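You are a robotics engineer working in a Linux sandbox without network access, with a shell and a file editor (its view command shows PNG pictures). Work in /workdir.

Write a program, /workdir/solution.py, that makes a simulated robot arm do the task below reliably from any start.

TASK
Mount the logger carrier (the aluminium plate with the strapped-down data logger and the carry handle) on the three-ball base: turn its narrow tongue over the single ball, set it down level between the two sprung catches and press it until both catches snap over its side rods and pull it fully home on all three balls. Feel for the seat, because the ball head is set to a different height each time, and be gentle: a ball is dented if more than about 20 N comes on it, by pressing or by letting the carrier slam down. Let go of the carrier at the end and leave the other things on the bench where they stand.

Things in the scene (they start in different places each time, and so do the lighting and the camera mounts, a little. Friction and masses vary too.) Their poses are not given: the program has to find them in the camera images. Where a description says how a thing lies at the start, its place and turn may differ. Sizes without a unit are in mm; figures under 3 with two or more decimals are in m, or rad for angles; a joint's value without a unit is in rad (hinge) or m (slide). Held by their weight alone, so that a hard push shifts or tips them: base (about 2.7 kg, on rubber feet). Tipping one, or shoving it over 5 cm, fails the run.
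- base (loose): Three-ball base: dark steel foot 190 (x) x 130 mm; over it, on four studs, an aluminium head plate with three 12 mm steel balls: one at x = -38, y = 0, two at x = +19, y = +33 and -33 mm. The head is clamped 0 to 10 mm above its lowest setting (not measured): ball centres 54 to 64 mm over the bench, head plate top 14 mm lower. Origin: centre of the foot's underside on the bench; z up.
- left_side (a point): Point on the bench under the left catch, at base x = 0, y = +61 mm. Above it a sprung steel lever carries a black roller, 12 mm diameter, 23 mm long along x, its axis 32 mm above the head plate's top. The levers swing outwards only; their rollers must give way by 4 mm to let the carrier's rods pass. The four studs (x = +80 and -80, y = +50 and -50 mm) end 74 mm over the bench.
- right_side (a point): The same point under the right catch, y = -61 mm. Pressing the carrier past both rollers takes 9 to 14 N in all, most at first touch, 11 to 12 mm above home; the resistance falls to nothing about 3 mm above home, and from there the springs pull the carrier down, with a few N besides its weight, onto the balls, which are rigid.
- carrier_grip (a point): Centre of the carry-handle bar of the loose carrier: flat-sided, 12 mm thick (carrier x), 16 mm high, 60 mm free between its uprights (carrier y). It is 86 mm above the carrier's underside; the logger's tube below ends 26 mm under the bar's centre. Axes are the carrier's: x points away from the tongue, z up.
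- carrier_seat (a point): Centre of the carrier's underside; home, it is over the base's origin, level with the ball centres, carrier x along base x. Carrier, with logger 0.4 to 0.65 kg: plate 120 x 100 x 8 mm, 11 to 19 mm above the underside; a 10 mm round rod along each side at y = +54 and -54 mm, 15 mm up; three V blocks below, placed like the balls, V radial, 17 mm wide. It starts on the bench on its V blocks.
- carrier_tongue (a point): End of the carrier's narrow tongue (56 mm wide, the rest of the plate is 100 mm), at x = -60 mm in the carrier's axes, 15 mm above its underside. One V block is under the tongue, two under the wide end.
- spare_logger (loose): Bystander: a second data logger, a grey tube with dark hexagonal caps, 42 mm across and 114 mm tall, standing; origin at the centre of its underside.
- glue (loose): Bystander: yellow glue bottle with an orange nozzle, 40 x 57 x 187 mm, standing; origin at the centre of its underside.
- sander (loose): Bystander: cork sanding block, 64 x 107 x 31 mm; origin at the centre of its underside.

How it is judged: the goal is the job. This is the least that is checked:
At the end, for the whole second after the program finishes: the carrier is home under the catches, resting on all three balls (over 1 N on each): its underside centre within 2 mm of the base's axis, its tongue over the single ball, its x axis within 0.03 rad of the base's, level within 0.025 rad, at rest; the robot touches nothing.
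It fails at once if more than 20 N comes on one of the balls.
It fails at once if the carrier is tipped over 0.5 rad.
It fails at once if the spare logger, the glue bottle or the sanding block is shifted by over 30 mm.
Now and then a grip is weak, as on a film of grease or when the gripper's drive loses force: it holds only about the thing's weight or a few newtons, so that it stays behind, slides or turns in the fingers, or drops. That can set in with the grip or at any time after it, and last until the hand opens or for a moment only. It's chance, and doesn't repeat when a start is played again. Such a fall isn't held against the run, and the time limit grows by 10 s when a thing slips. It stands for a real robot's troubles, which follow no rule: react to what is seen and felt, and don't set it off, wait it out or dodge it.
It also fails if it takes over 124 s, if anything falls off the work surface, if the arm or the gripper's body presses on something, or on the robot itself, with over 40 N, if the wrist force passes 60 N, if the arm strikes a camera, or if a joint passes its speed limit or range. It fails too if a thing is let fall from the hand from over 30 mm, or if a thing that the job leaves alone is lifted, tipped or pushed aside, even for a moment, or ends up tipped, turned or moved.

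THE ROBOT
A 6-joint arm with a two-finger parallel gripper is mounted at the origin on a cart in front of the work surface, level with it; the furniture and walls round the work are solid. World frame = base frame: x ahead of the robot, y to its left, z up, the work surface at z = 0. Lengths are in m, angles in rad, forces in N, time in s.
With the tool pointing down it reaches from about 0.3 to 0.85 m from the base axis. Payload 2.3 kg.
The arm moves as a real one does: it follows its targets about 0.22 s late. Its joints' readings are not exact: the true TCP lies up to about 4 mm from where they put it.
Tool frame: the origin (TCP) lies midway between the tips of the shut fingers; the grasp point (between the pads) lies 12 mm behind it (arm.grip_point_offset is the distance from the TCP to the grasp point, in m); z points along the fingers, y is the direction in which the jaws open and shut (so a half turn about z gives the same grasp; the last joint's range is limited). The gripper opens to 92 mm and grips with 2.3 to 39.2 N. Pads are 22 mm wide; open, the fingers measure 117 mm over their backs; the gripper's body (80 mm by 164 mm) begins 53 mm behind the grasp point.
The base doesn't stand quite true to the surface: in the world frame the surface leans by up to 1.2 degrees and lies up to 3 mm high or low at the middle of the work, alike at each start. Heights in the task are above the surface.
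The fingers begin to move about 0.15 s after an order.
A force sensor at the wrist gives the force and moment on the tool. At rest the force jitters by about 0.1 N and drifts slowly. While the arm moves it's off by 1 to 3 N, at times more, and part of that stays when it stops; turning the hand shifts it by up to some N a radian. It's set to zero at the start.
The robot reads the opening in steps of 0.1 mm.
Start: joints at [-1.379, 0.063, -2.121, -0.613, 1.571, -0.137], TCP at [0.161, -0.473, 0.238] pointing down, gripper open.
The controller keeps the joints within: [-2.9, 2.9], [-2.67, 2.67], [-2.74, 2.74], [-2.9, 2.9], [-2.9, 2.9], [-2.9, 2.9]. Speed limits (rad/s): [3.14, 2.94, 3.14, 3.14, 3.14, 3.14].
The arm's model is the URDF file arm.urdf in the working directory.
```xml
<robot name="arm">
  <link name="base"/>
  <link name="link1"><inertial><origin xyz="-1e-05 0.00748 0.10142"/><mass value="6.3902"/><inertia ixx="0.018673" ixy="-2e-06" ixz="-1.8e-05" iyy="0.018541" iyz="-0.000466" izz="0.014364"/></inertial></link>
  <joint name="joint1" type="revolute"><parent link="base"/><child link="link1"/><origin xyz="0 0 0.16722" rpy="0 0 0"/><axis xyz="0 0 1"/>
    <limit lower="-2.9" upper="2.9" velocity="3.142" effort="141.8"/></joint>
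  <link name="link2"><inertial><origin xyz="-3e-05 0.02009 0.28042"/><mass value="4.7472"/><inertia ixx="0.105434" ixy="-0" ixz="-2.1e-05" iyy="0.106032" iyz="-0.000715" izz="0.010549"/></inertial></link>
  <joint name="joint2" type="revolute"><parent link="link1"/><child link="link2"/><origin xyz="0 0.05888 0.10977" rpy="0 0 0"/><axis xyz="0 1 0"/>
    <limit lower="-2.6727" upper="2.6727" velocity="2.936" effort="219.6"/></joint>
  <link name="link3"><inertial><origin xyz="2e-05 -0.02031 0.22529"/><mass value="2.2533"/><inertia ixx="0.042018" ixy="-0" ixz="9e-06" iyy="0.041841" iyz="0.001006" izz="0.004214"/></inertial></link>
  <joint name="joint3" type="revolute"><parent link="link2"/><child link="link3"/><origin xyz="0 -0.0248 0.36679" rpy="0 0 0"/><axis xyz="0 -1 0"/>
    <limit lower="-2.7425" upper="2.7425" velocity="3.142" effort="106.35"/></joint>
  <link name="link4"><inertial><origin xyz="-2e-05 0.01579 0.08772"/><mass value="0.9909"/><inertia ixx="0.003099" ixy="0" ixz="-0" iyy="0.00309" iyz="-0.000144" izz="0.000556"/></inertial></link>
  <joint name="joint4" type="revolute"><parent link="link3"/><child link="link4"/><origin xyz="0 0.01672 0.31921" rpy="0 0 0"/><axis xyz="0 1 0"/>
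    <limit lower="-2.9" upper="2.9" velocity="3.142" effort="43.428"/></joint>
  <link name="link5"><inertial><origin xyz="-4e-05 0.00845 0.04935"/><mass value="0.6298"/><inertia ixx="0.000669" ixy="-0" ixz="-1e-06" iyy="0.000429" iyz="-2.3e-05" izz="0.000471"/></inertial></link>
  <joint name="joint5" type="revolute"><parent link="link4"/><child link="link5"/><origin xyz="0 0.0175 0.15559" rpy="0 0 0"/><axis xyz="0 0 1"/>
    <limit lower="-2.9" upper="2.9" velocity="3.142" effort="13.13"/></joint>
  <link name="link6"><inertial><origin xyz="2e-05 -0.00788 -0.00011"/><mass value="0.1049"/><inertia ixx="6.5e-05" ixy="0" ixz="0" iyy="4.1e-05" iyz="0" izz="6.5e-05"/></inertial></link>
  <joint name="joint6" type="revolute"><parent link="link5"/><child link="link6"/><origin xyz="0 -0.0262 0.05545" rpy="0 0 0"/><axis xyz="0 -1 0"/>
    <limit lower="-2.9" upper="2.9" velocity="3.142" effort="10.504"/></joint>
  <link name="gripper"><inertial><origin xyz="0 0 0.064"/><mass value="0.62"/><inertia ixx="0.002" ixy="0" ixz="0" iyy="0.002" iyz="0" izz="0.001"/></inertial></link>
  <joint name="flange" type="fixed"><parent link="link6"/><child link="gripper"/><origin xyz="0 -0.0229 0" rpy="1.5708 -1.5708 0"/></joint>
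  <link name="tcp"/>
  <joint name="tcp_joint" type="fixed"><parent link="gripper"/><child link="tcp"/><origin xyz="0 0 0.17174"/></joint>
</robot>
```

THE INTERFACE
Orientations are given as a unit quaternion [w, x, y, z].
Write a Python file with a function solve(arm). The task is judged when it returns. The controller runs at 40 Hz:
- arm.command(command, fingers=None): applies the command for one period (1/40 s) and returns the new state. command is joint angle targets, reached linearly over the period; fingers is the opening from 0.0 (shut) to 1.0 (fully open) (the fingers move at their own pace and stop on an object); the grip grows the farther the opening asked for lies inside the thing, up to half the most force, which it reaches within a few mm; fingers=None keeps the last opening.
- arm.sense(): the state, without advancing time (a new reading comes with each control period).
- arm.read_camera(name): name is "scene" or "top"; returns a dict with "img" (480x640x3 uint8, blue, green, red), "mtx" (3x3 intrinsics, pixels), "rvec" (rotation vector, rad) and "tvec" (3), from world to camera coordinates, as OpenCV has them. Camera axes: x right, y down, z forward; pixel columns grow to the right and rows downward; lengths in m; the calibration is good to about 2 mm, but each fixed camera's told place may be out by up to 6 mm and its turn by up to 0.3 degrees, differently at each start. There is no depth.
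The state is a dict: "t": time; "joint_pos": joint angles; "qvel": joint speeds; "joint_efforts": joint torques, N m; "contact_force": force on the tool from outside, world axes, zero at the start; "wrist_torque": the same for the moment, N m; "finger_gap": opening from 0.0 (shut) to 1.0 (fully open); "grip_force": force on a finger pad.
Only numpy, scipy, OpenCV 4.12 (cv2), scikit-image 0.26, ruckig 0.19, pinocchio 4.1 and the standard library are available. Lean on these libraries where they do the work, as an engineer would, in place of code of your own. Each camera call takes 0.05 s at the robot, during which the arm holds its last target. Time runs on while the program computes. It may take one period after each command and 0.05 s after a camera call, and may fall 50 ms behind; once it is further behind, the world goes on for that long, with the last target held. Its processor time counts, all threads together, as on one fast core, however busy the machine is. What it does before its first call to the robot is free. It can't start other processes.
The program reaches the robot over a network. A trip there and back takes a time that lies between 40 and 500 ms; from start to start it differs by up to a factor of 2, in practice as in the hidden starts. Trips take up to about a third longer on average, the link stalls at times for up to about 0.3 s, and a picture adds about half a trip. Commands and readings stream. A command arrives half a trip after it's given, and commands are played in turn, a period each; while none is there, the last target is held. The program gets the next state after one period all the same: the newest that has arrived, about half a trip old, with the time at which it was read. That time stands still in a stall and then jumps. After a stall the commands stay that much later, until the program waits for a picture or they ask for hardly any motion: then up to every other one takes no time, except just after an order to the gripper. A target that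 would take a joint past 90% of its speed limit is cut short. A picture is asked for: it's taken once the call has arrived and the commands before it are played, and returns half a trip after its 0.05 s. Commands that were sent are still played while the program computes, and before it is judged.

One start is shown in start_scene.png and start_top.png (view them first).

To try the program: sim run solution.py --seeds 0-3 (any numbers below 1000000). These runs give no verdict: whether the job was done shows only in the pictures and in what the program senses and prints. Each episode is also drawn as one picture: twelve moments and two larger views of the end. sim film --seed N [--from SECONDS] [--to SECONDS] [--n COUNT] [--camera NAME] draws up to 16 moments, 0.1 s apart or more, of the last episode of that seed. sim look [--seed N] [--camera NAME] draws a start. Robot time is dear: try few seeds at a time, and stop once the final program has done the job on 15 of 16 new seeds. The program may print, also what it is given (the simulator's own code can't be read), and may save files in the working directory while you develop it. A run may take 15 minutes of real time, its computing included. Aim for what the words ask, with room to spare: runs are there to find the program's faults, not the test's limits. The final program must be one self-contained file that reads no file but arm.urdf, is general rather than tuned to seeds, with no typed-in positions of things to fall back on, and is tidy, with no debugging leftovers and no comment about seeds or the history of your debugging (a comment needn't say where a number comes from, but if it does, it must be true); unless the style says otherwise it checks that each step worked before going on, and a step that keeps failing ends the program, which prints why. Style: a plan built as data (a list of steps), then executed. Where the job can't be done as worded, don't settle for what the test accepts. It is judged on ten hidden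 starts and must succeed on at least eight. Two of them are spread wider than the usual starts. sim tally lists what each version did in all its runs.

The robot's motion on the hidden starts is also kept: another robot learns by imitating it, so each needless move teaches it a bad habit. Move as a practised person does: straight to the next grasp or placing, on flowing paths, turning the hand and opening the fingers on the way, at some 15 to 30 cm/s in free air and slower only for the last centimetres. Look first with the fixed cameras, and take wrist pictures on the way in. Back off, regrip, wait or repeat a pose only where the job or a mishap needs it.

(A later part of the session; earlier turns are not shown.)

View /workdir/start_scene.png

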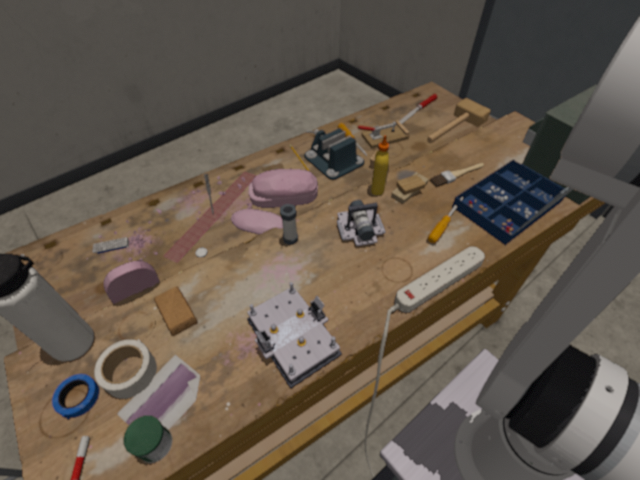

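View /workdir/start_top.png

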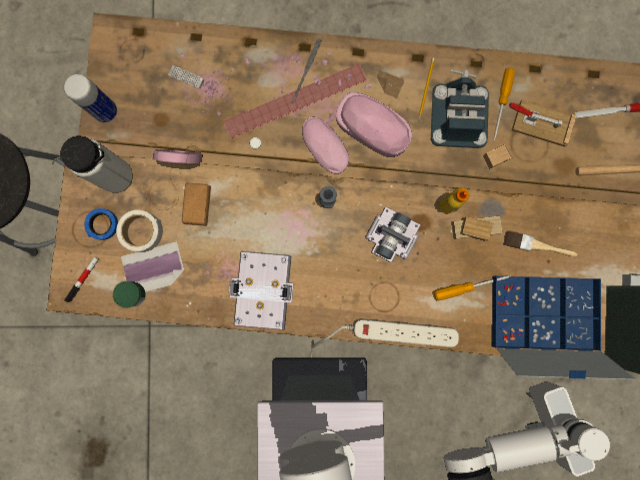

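```bash
cd /workdir; cat > common.py <<'E'
import pickle,cv2,numpy as np
D=[pickle.load(open(f'/workdir/data/c{s}.pkl','rb')) for s in range(12)]
bp=[(248,227),(355,236),(224,239),(347,245),(271,254),(380,224),(215,248),(364,248),(235,248),(379,228),(362,251),(233,232)]
cp=[(330,249),(252,239),(360,238),(236,261),(384,249),(268,200),(369,231),(187,242),(396,262),(243,191),(284,241),(401,229)]
def back(c,uv,z):
    R=cv2.Rodrigues(c['rvec'])[0];o=-R.T@c['tvec'];d=R.T@np.linalg.solve(c['mtx'],[*uv,1]);return o+d*(z-o[2])/d[2]
def proj(c,p): return cv2.projectPoints(np.array(p,float).reshape(-1,3),c['rvec'],c['tvec'],c['mtx'],None)[0][:,0]
E
python3 - <<'E'
from common import *
for n in ('top','scene'):
    c=D[0][n];print(-cv2.Rodrigues(c['rvec'])[0].T@c['tvec'])
for nm,P,z,h in(('b',bp,.045,56),('c',cp,.04,40)):
  for n in ('top','scene'):
    T=[]
    for d,p in zip(D,P):
        w=back(d['top'],p,z);u=proj(d[n],w)[0].round()
        if n=='top':print(nm,w.round(3))
        T.append(cv2.resize(cv2.getRectSubPix(d[n]['img'],(2*h+1,2*h+1),tuple(u)),(480,480),interpolation=cv2.INTER_CUBIC))
    cv2.imwrite(f'z_{nm}_{n}.png',np.vstack([np.hstack(T[i:i+4]) for i in range(0,12,4)]))
E
```

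View /workdir/z_b_top.png

View /workdir/z_c_top.png

View /workdir/z_b_scene.png

View /workdir/z_c_scene.png

```text
[0.43132128 0.00709894 1.66982304]
[0.07542112 0.33424526 0.79164978]
b [0.581 0.183 0.045]
b [ 0.523 -0.099  0.045]
b [0.543 0.234 0.045]
b [ 0.514 -0.078  0.045]
b [0.521 0.104 0.045]
b [ 0.574 -0.164  0.045]
b [0.502 0.243 0.045]
b [ 0.505 -0.14   0.045]
b [0.527 0.193 0.045]
b [ 0.572 -0.141  0.045]
b [ 0.499 -0.133  0.045]
b [0.567 0.209 0.045]
c [ 0.527 -0.021  0.04 ]
c [0.521 0.156 0.04 ]
c [ 0.535 -0.109  0.04 ]
c [0.478 0.201 0.04 ]
c [ 0.525 -0.175  0.04 ]
c [0.642 0.118 0.04 ]
c [ 0.554 -0.143  0.04 ]
c [0.527 0.296 0.04 ]
c [ 0.48  -0.208  0.04 ]
c [0.664 0.203 0.04 ]
c [0.53  0.063 0.04 ]
c [ 0.579 -0.208  0.04 ]
```

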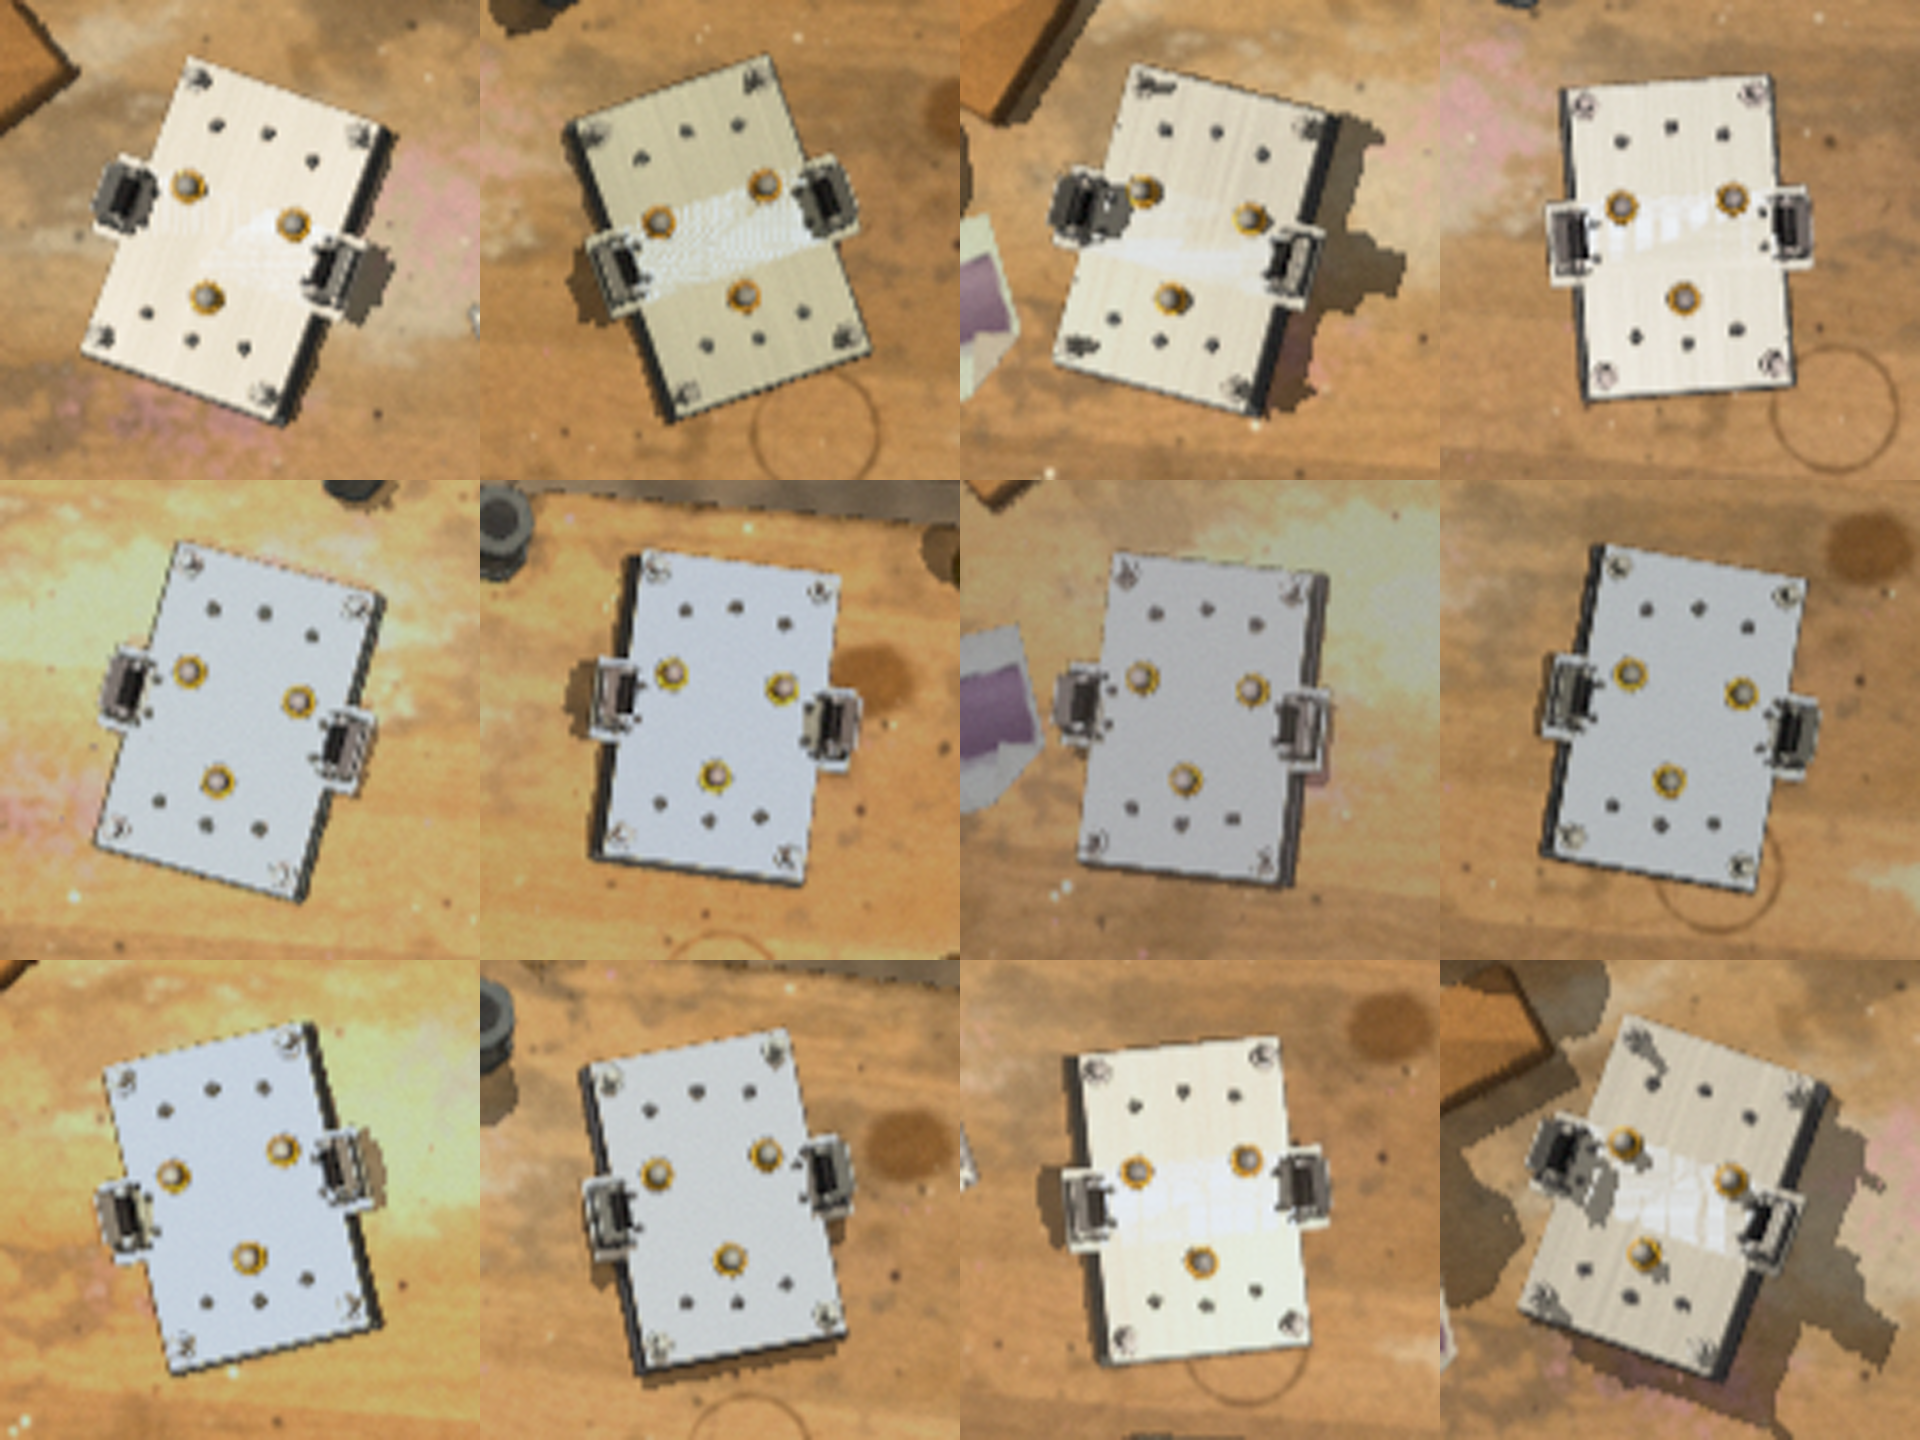

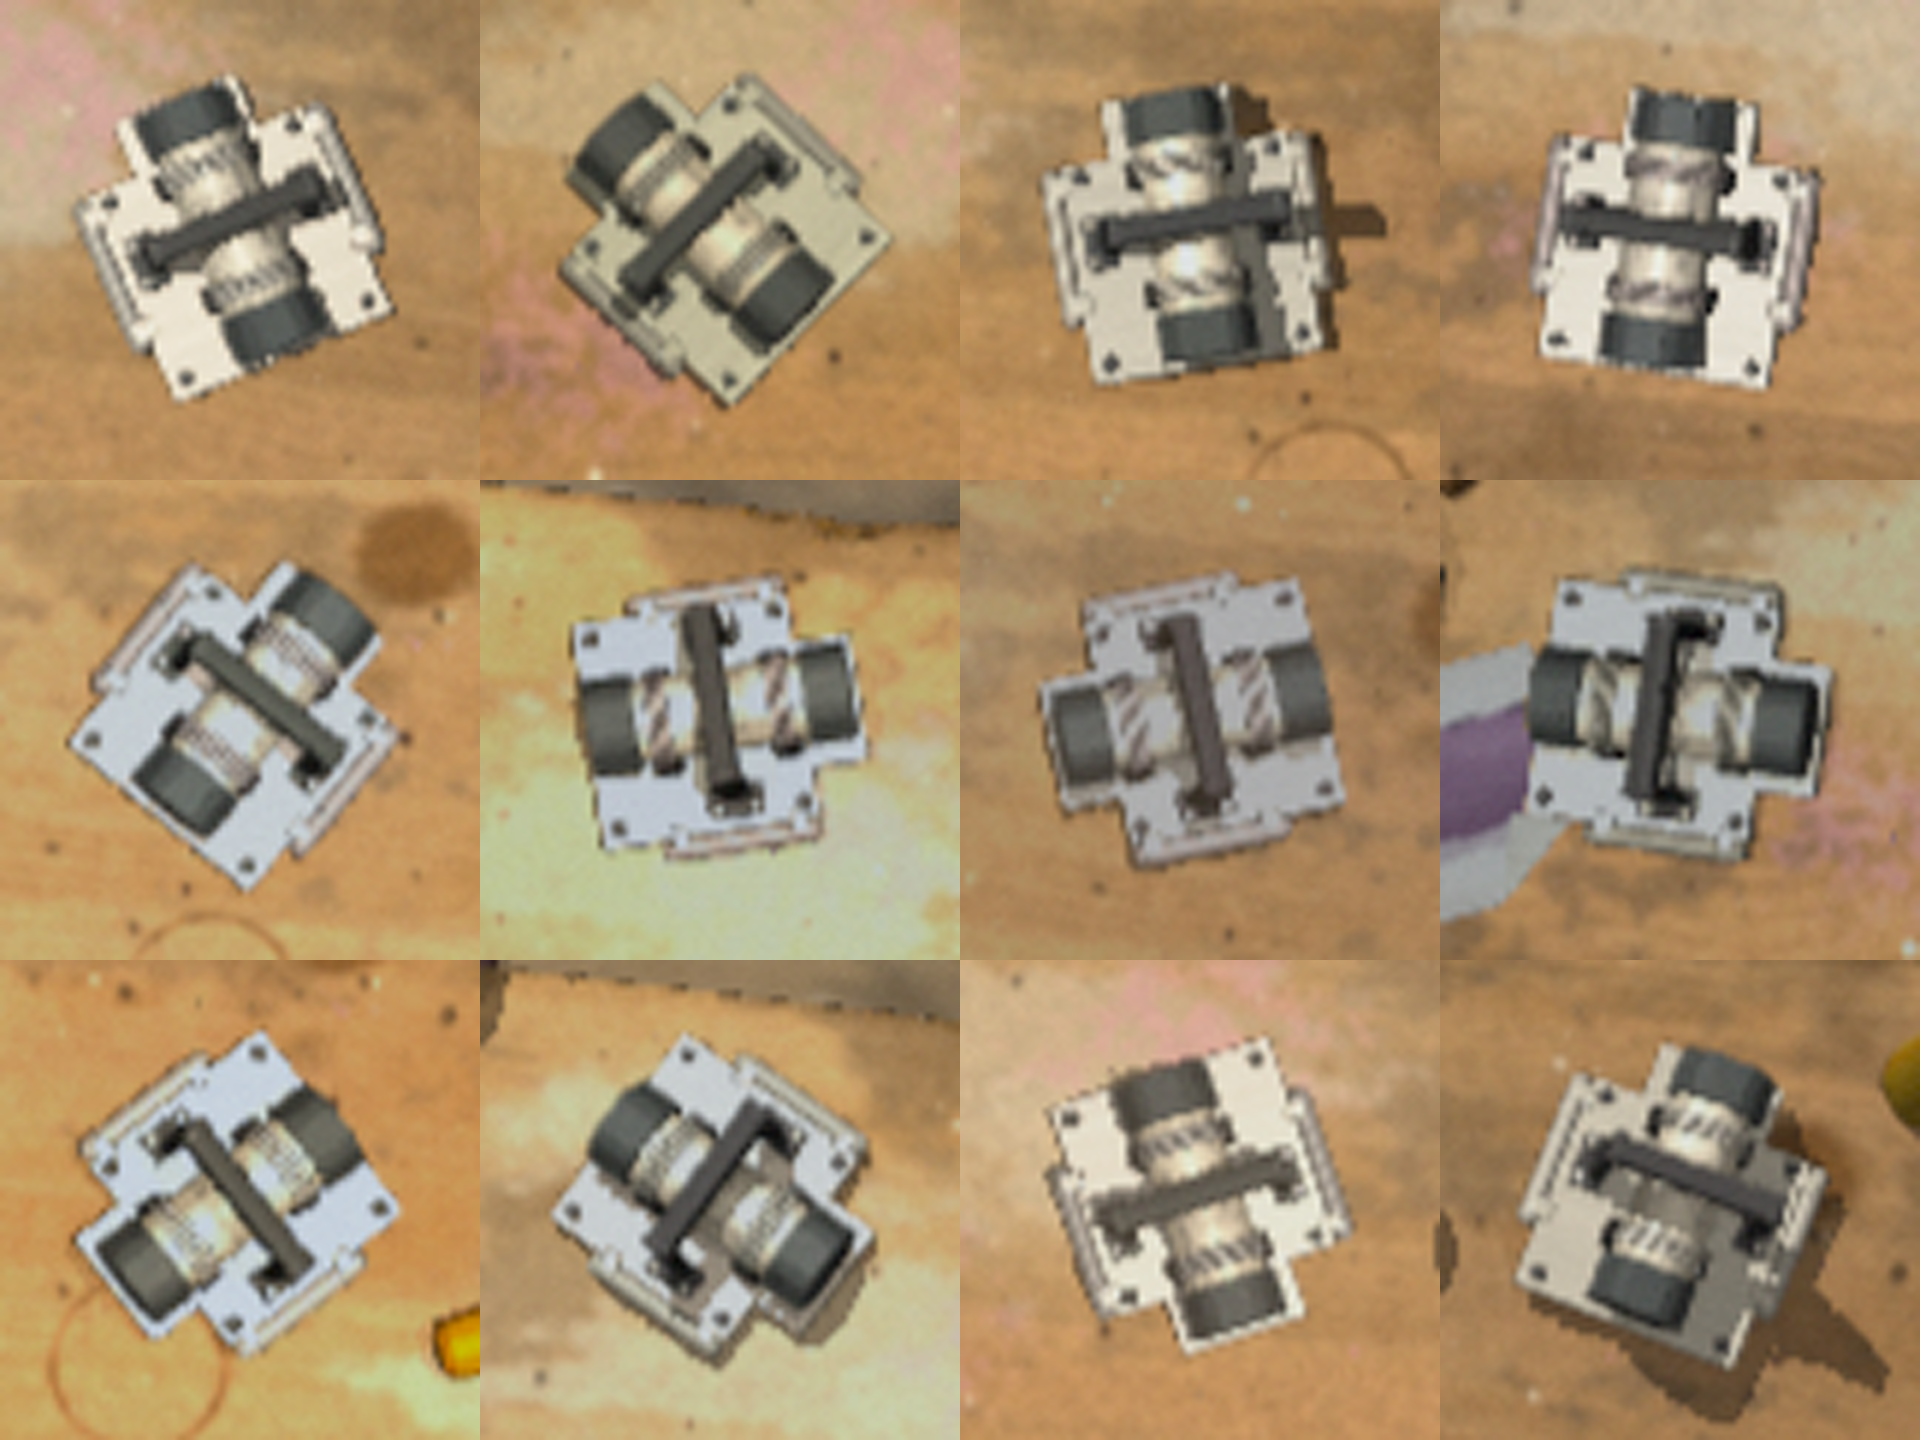

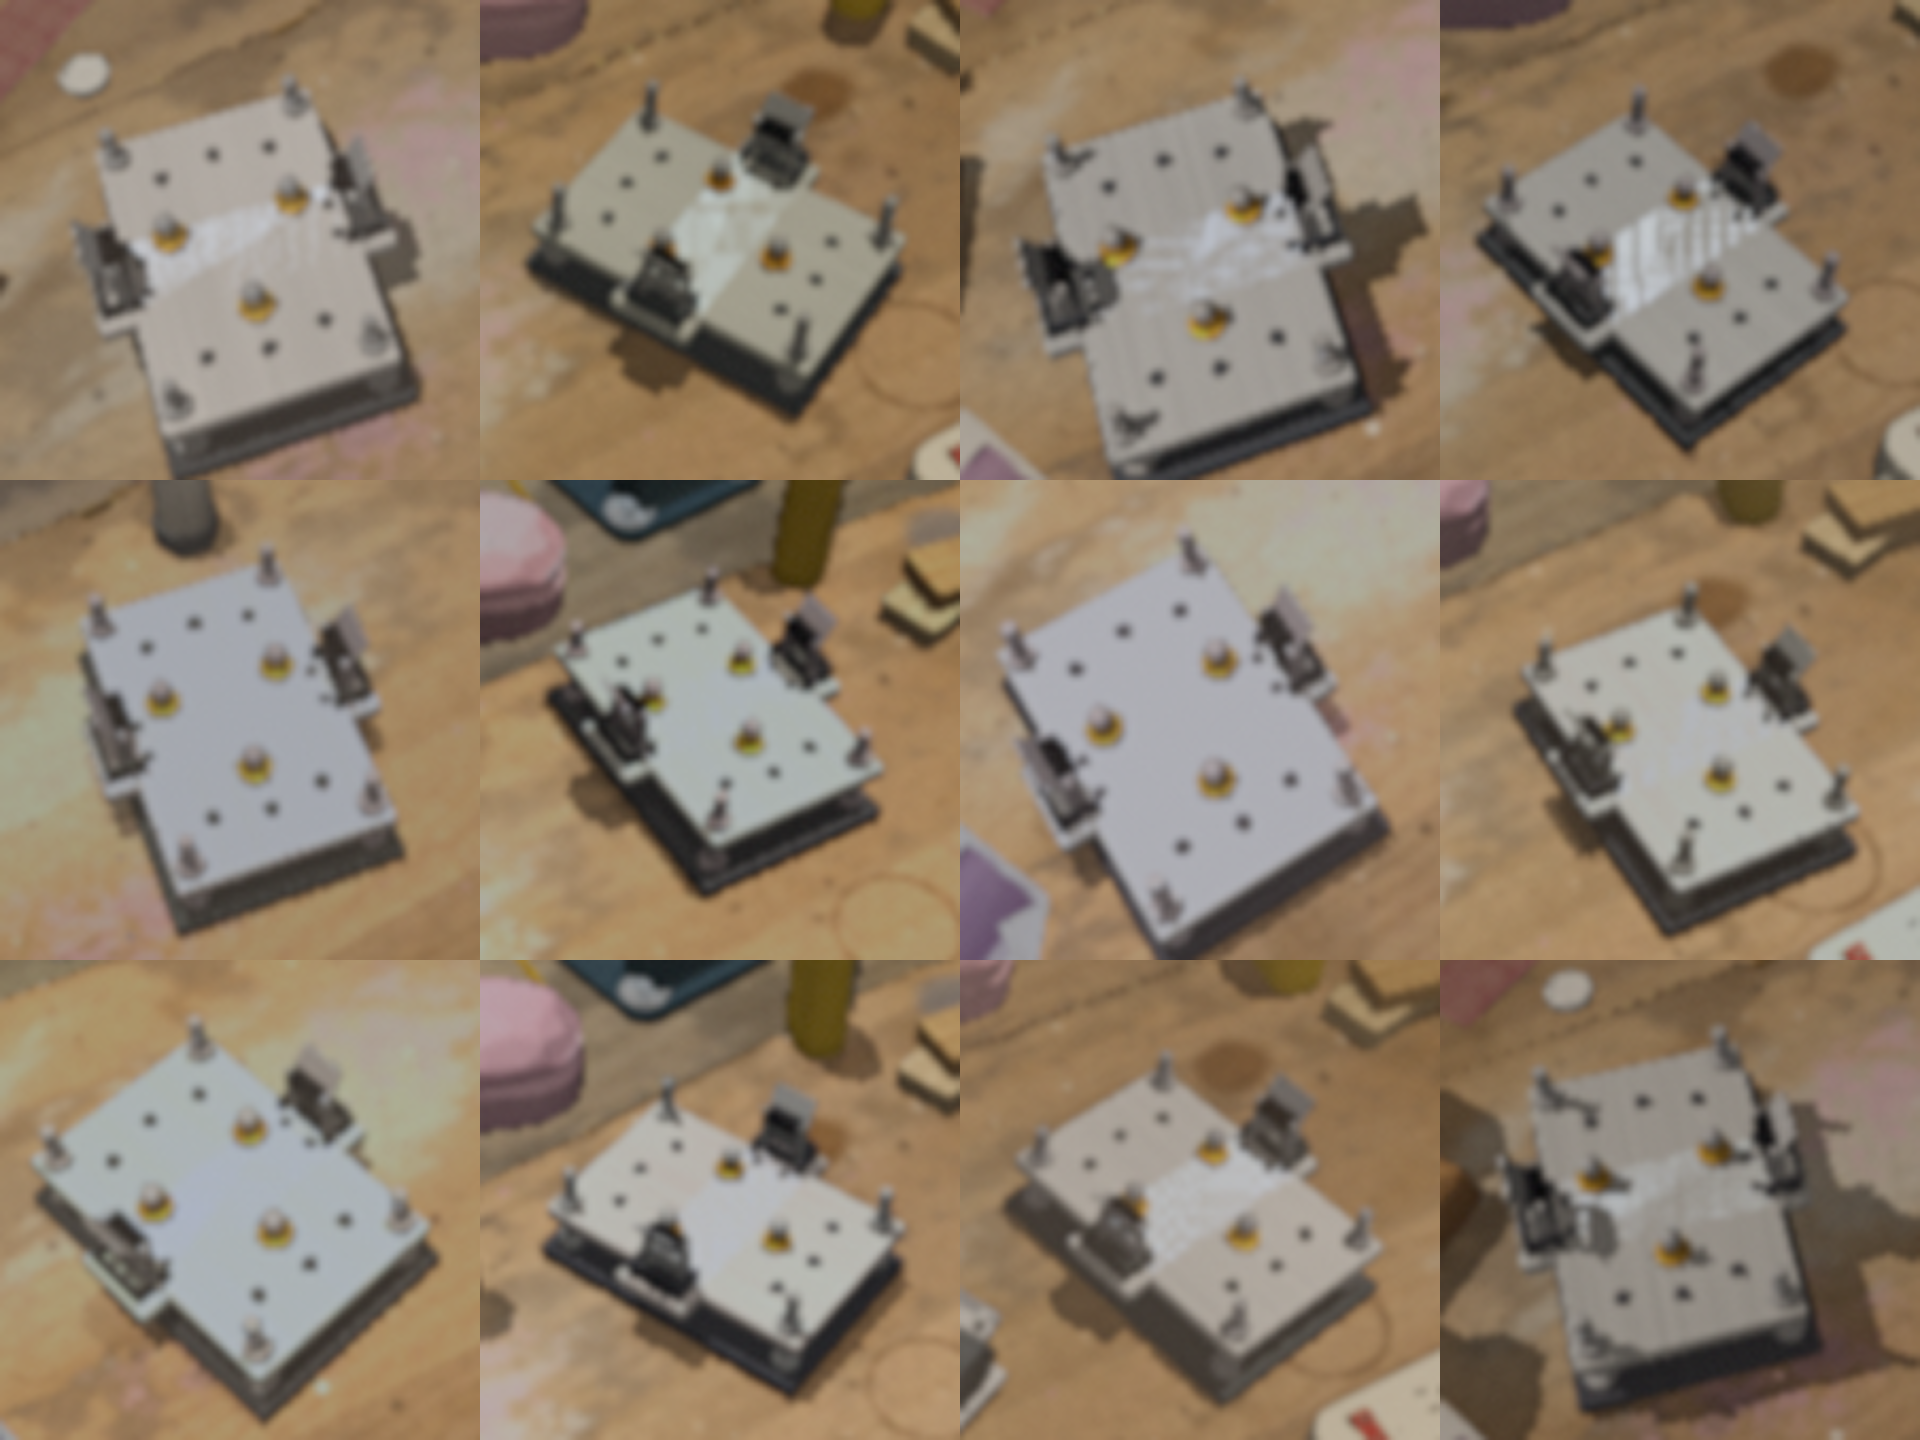

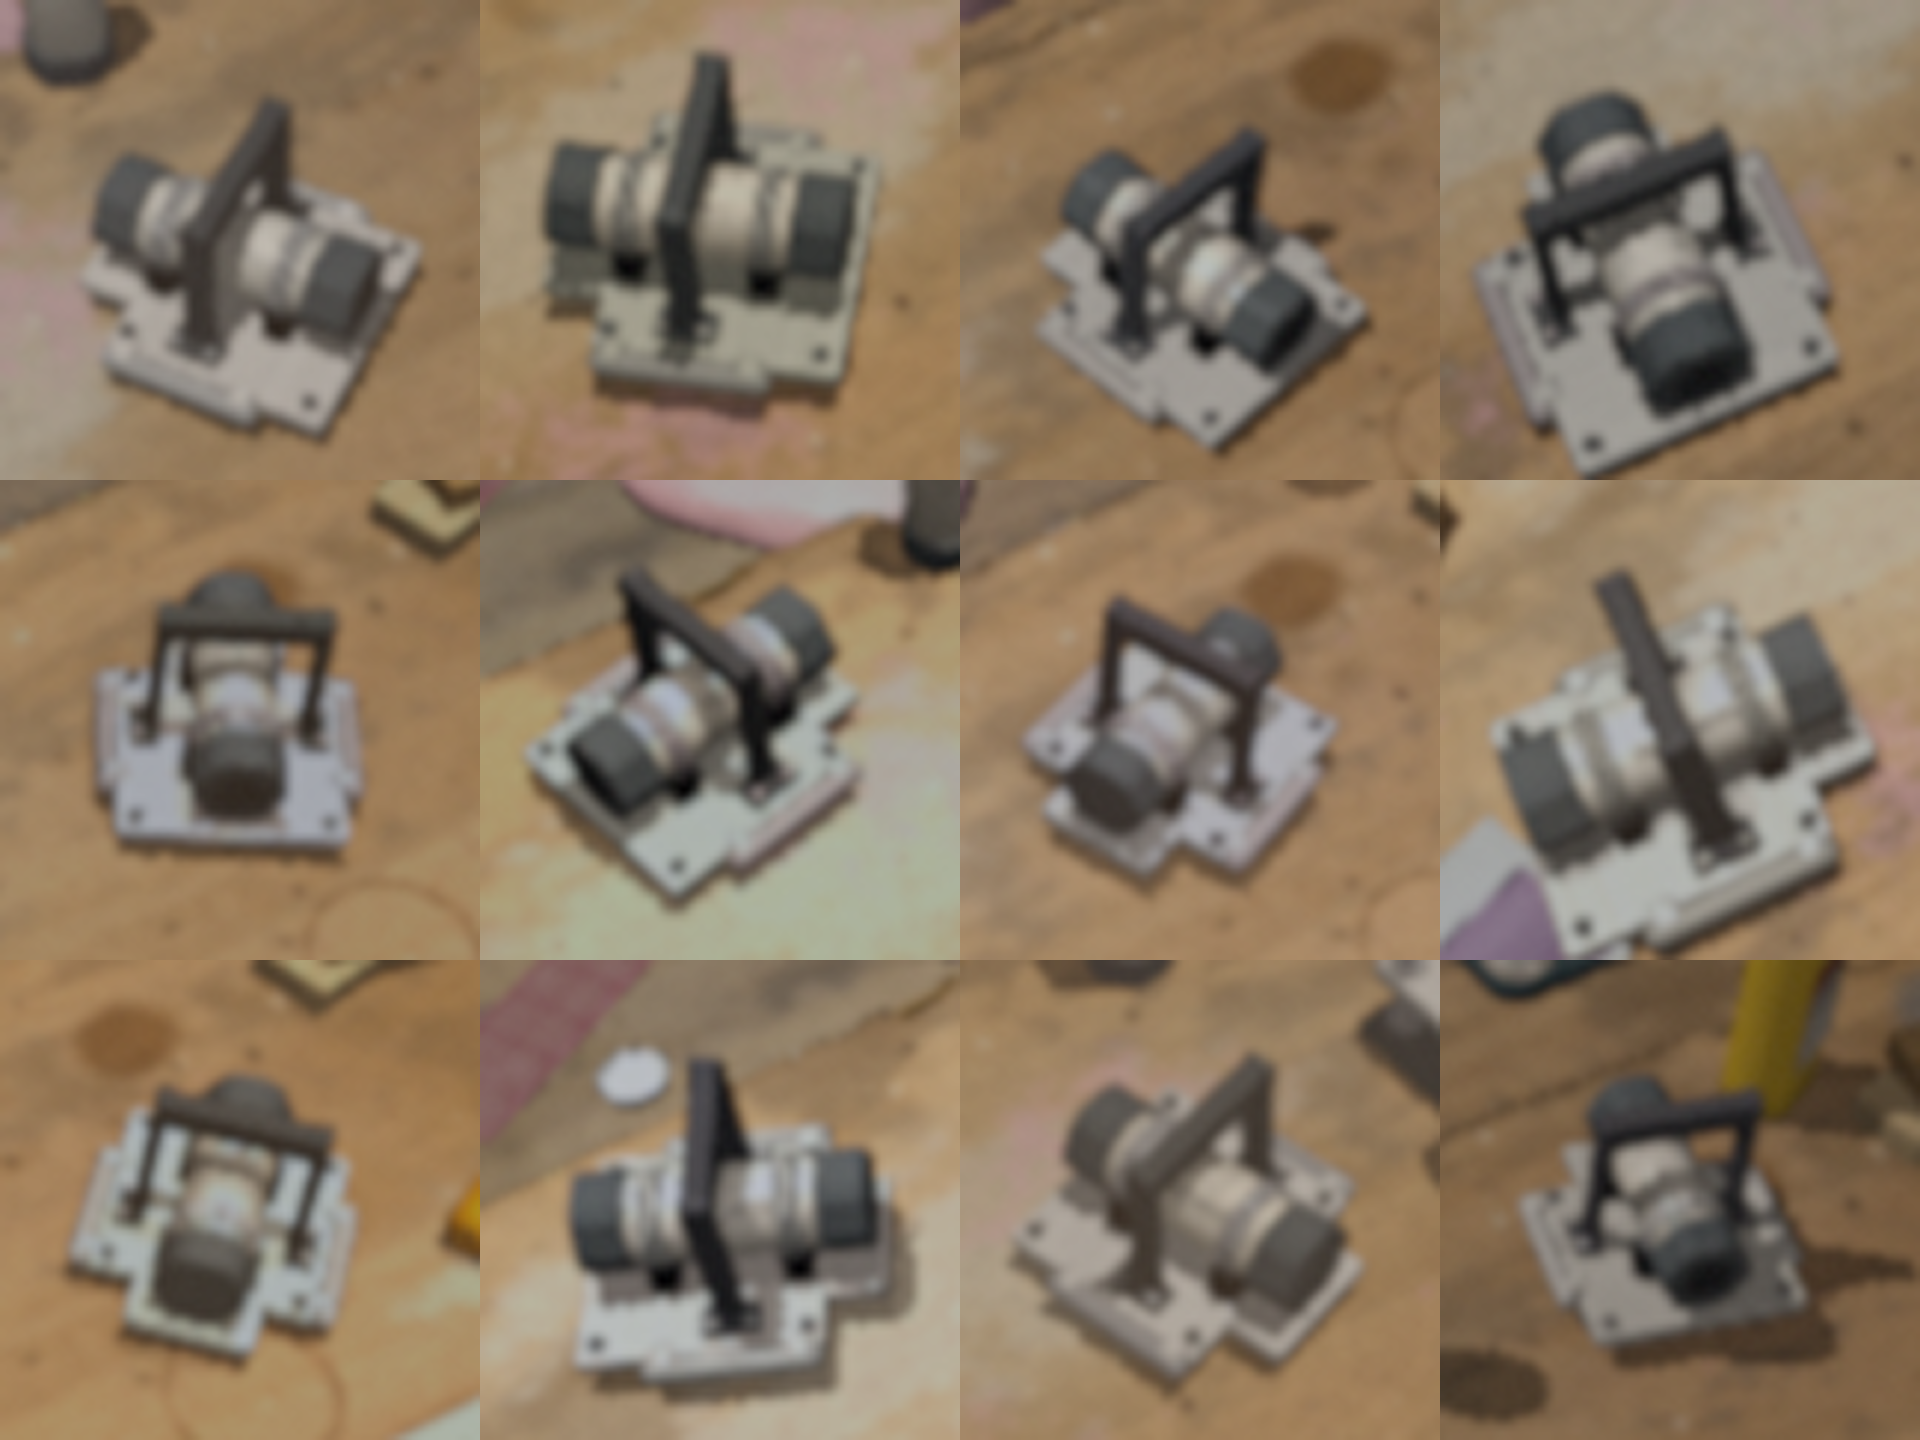

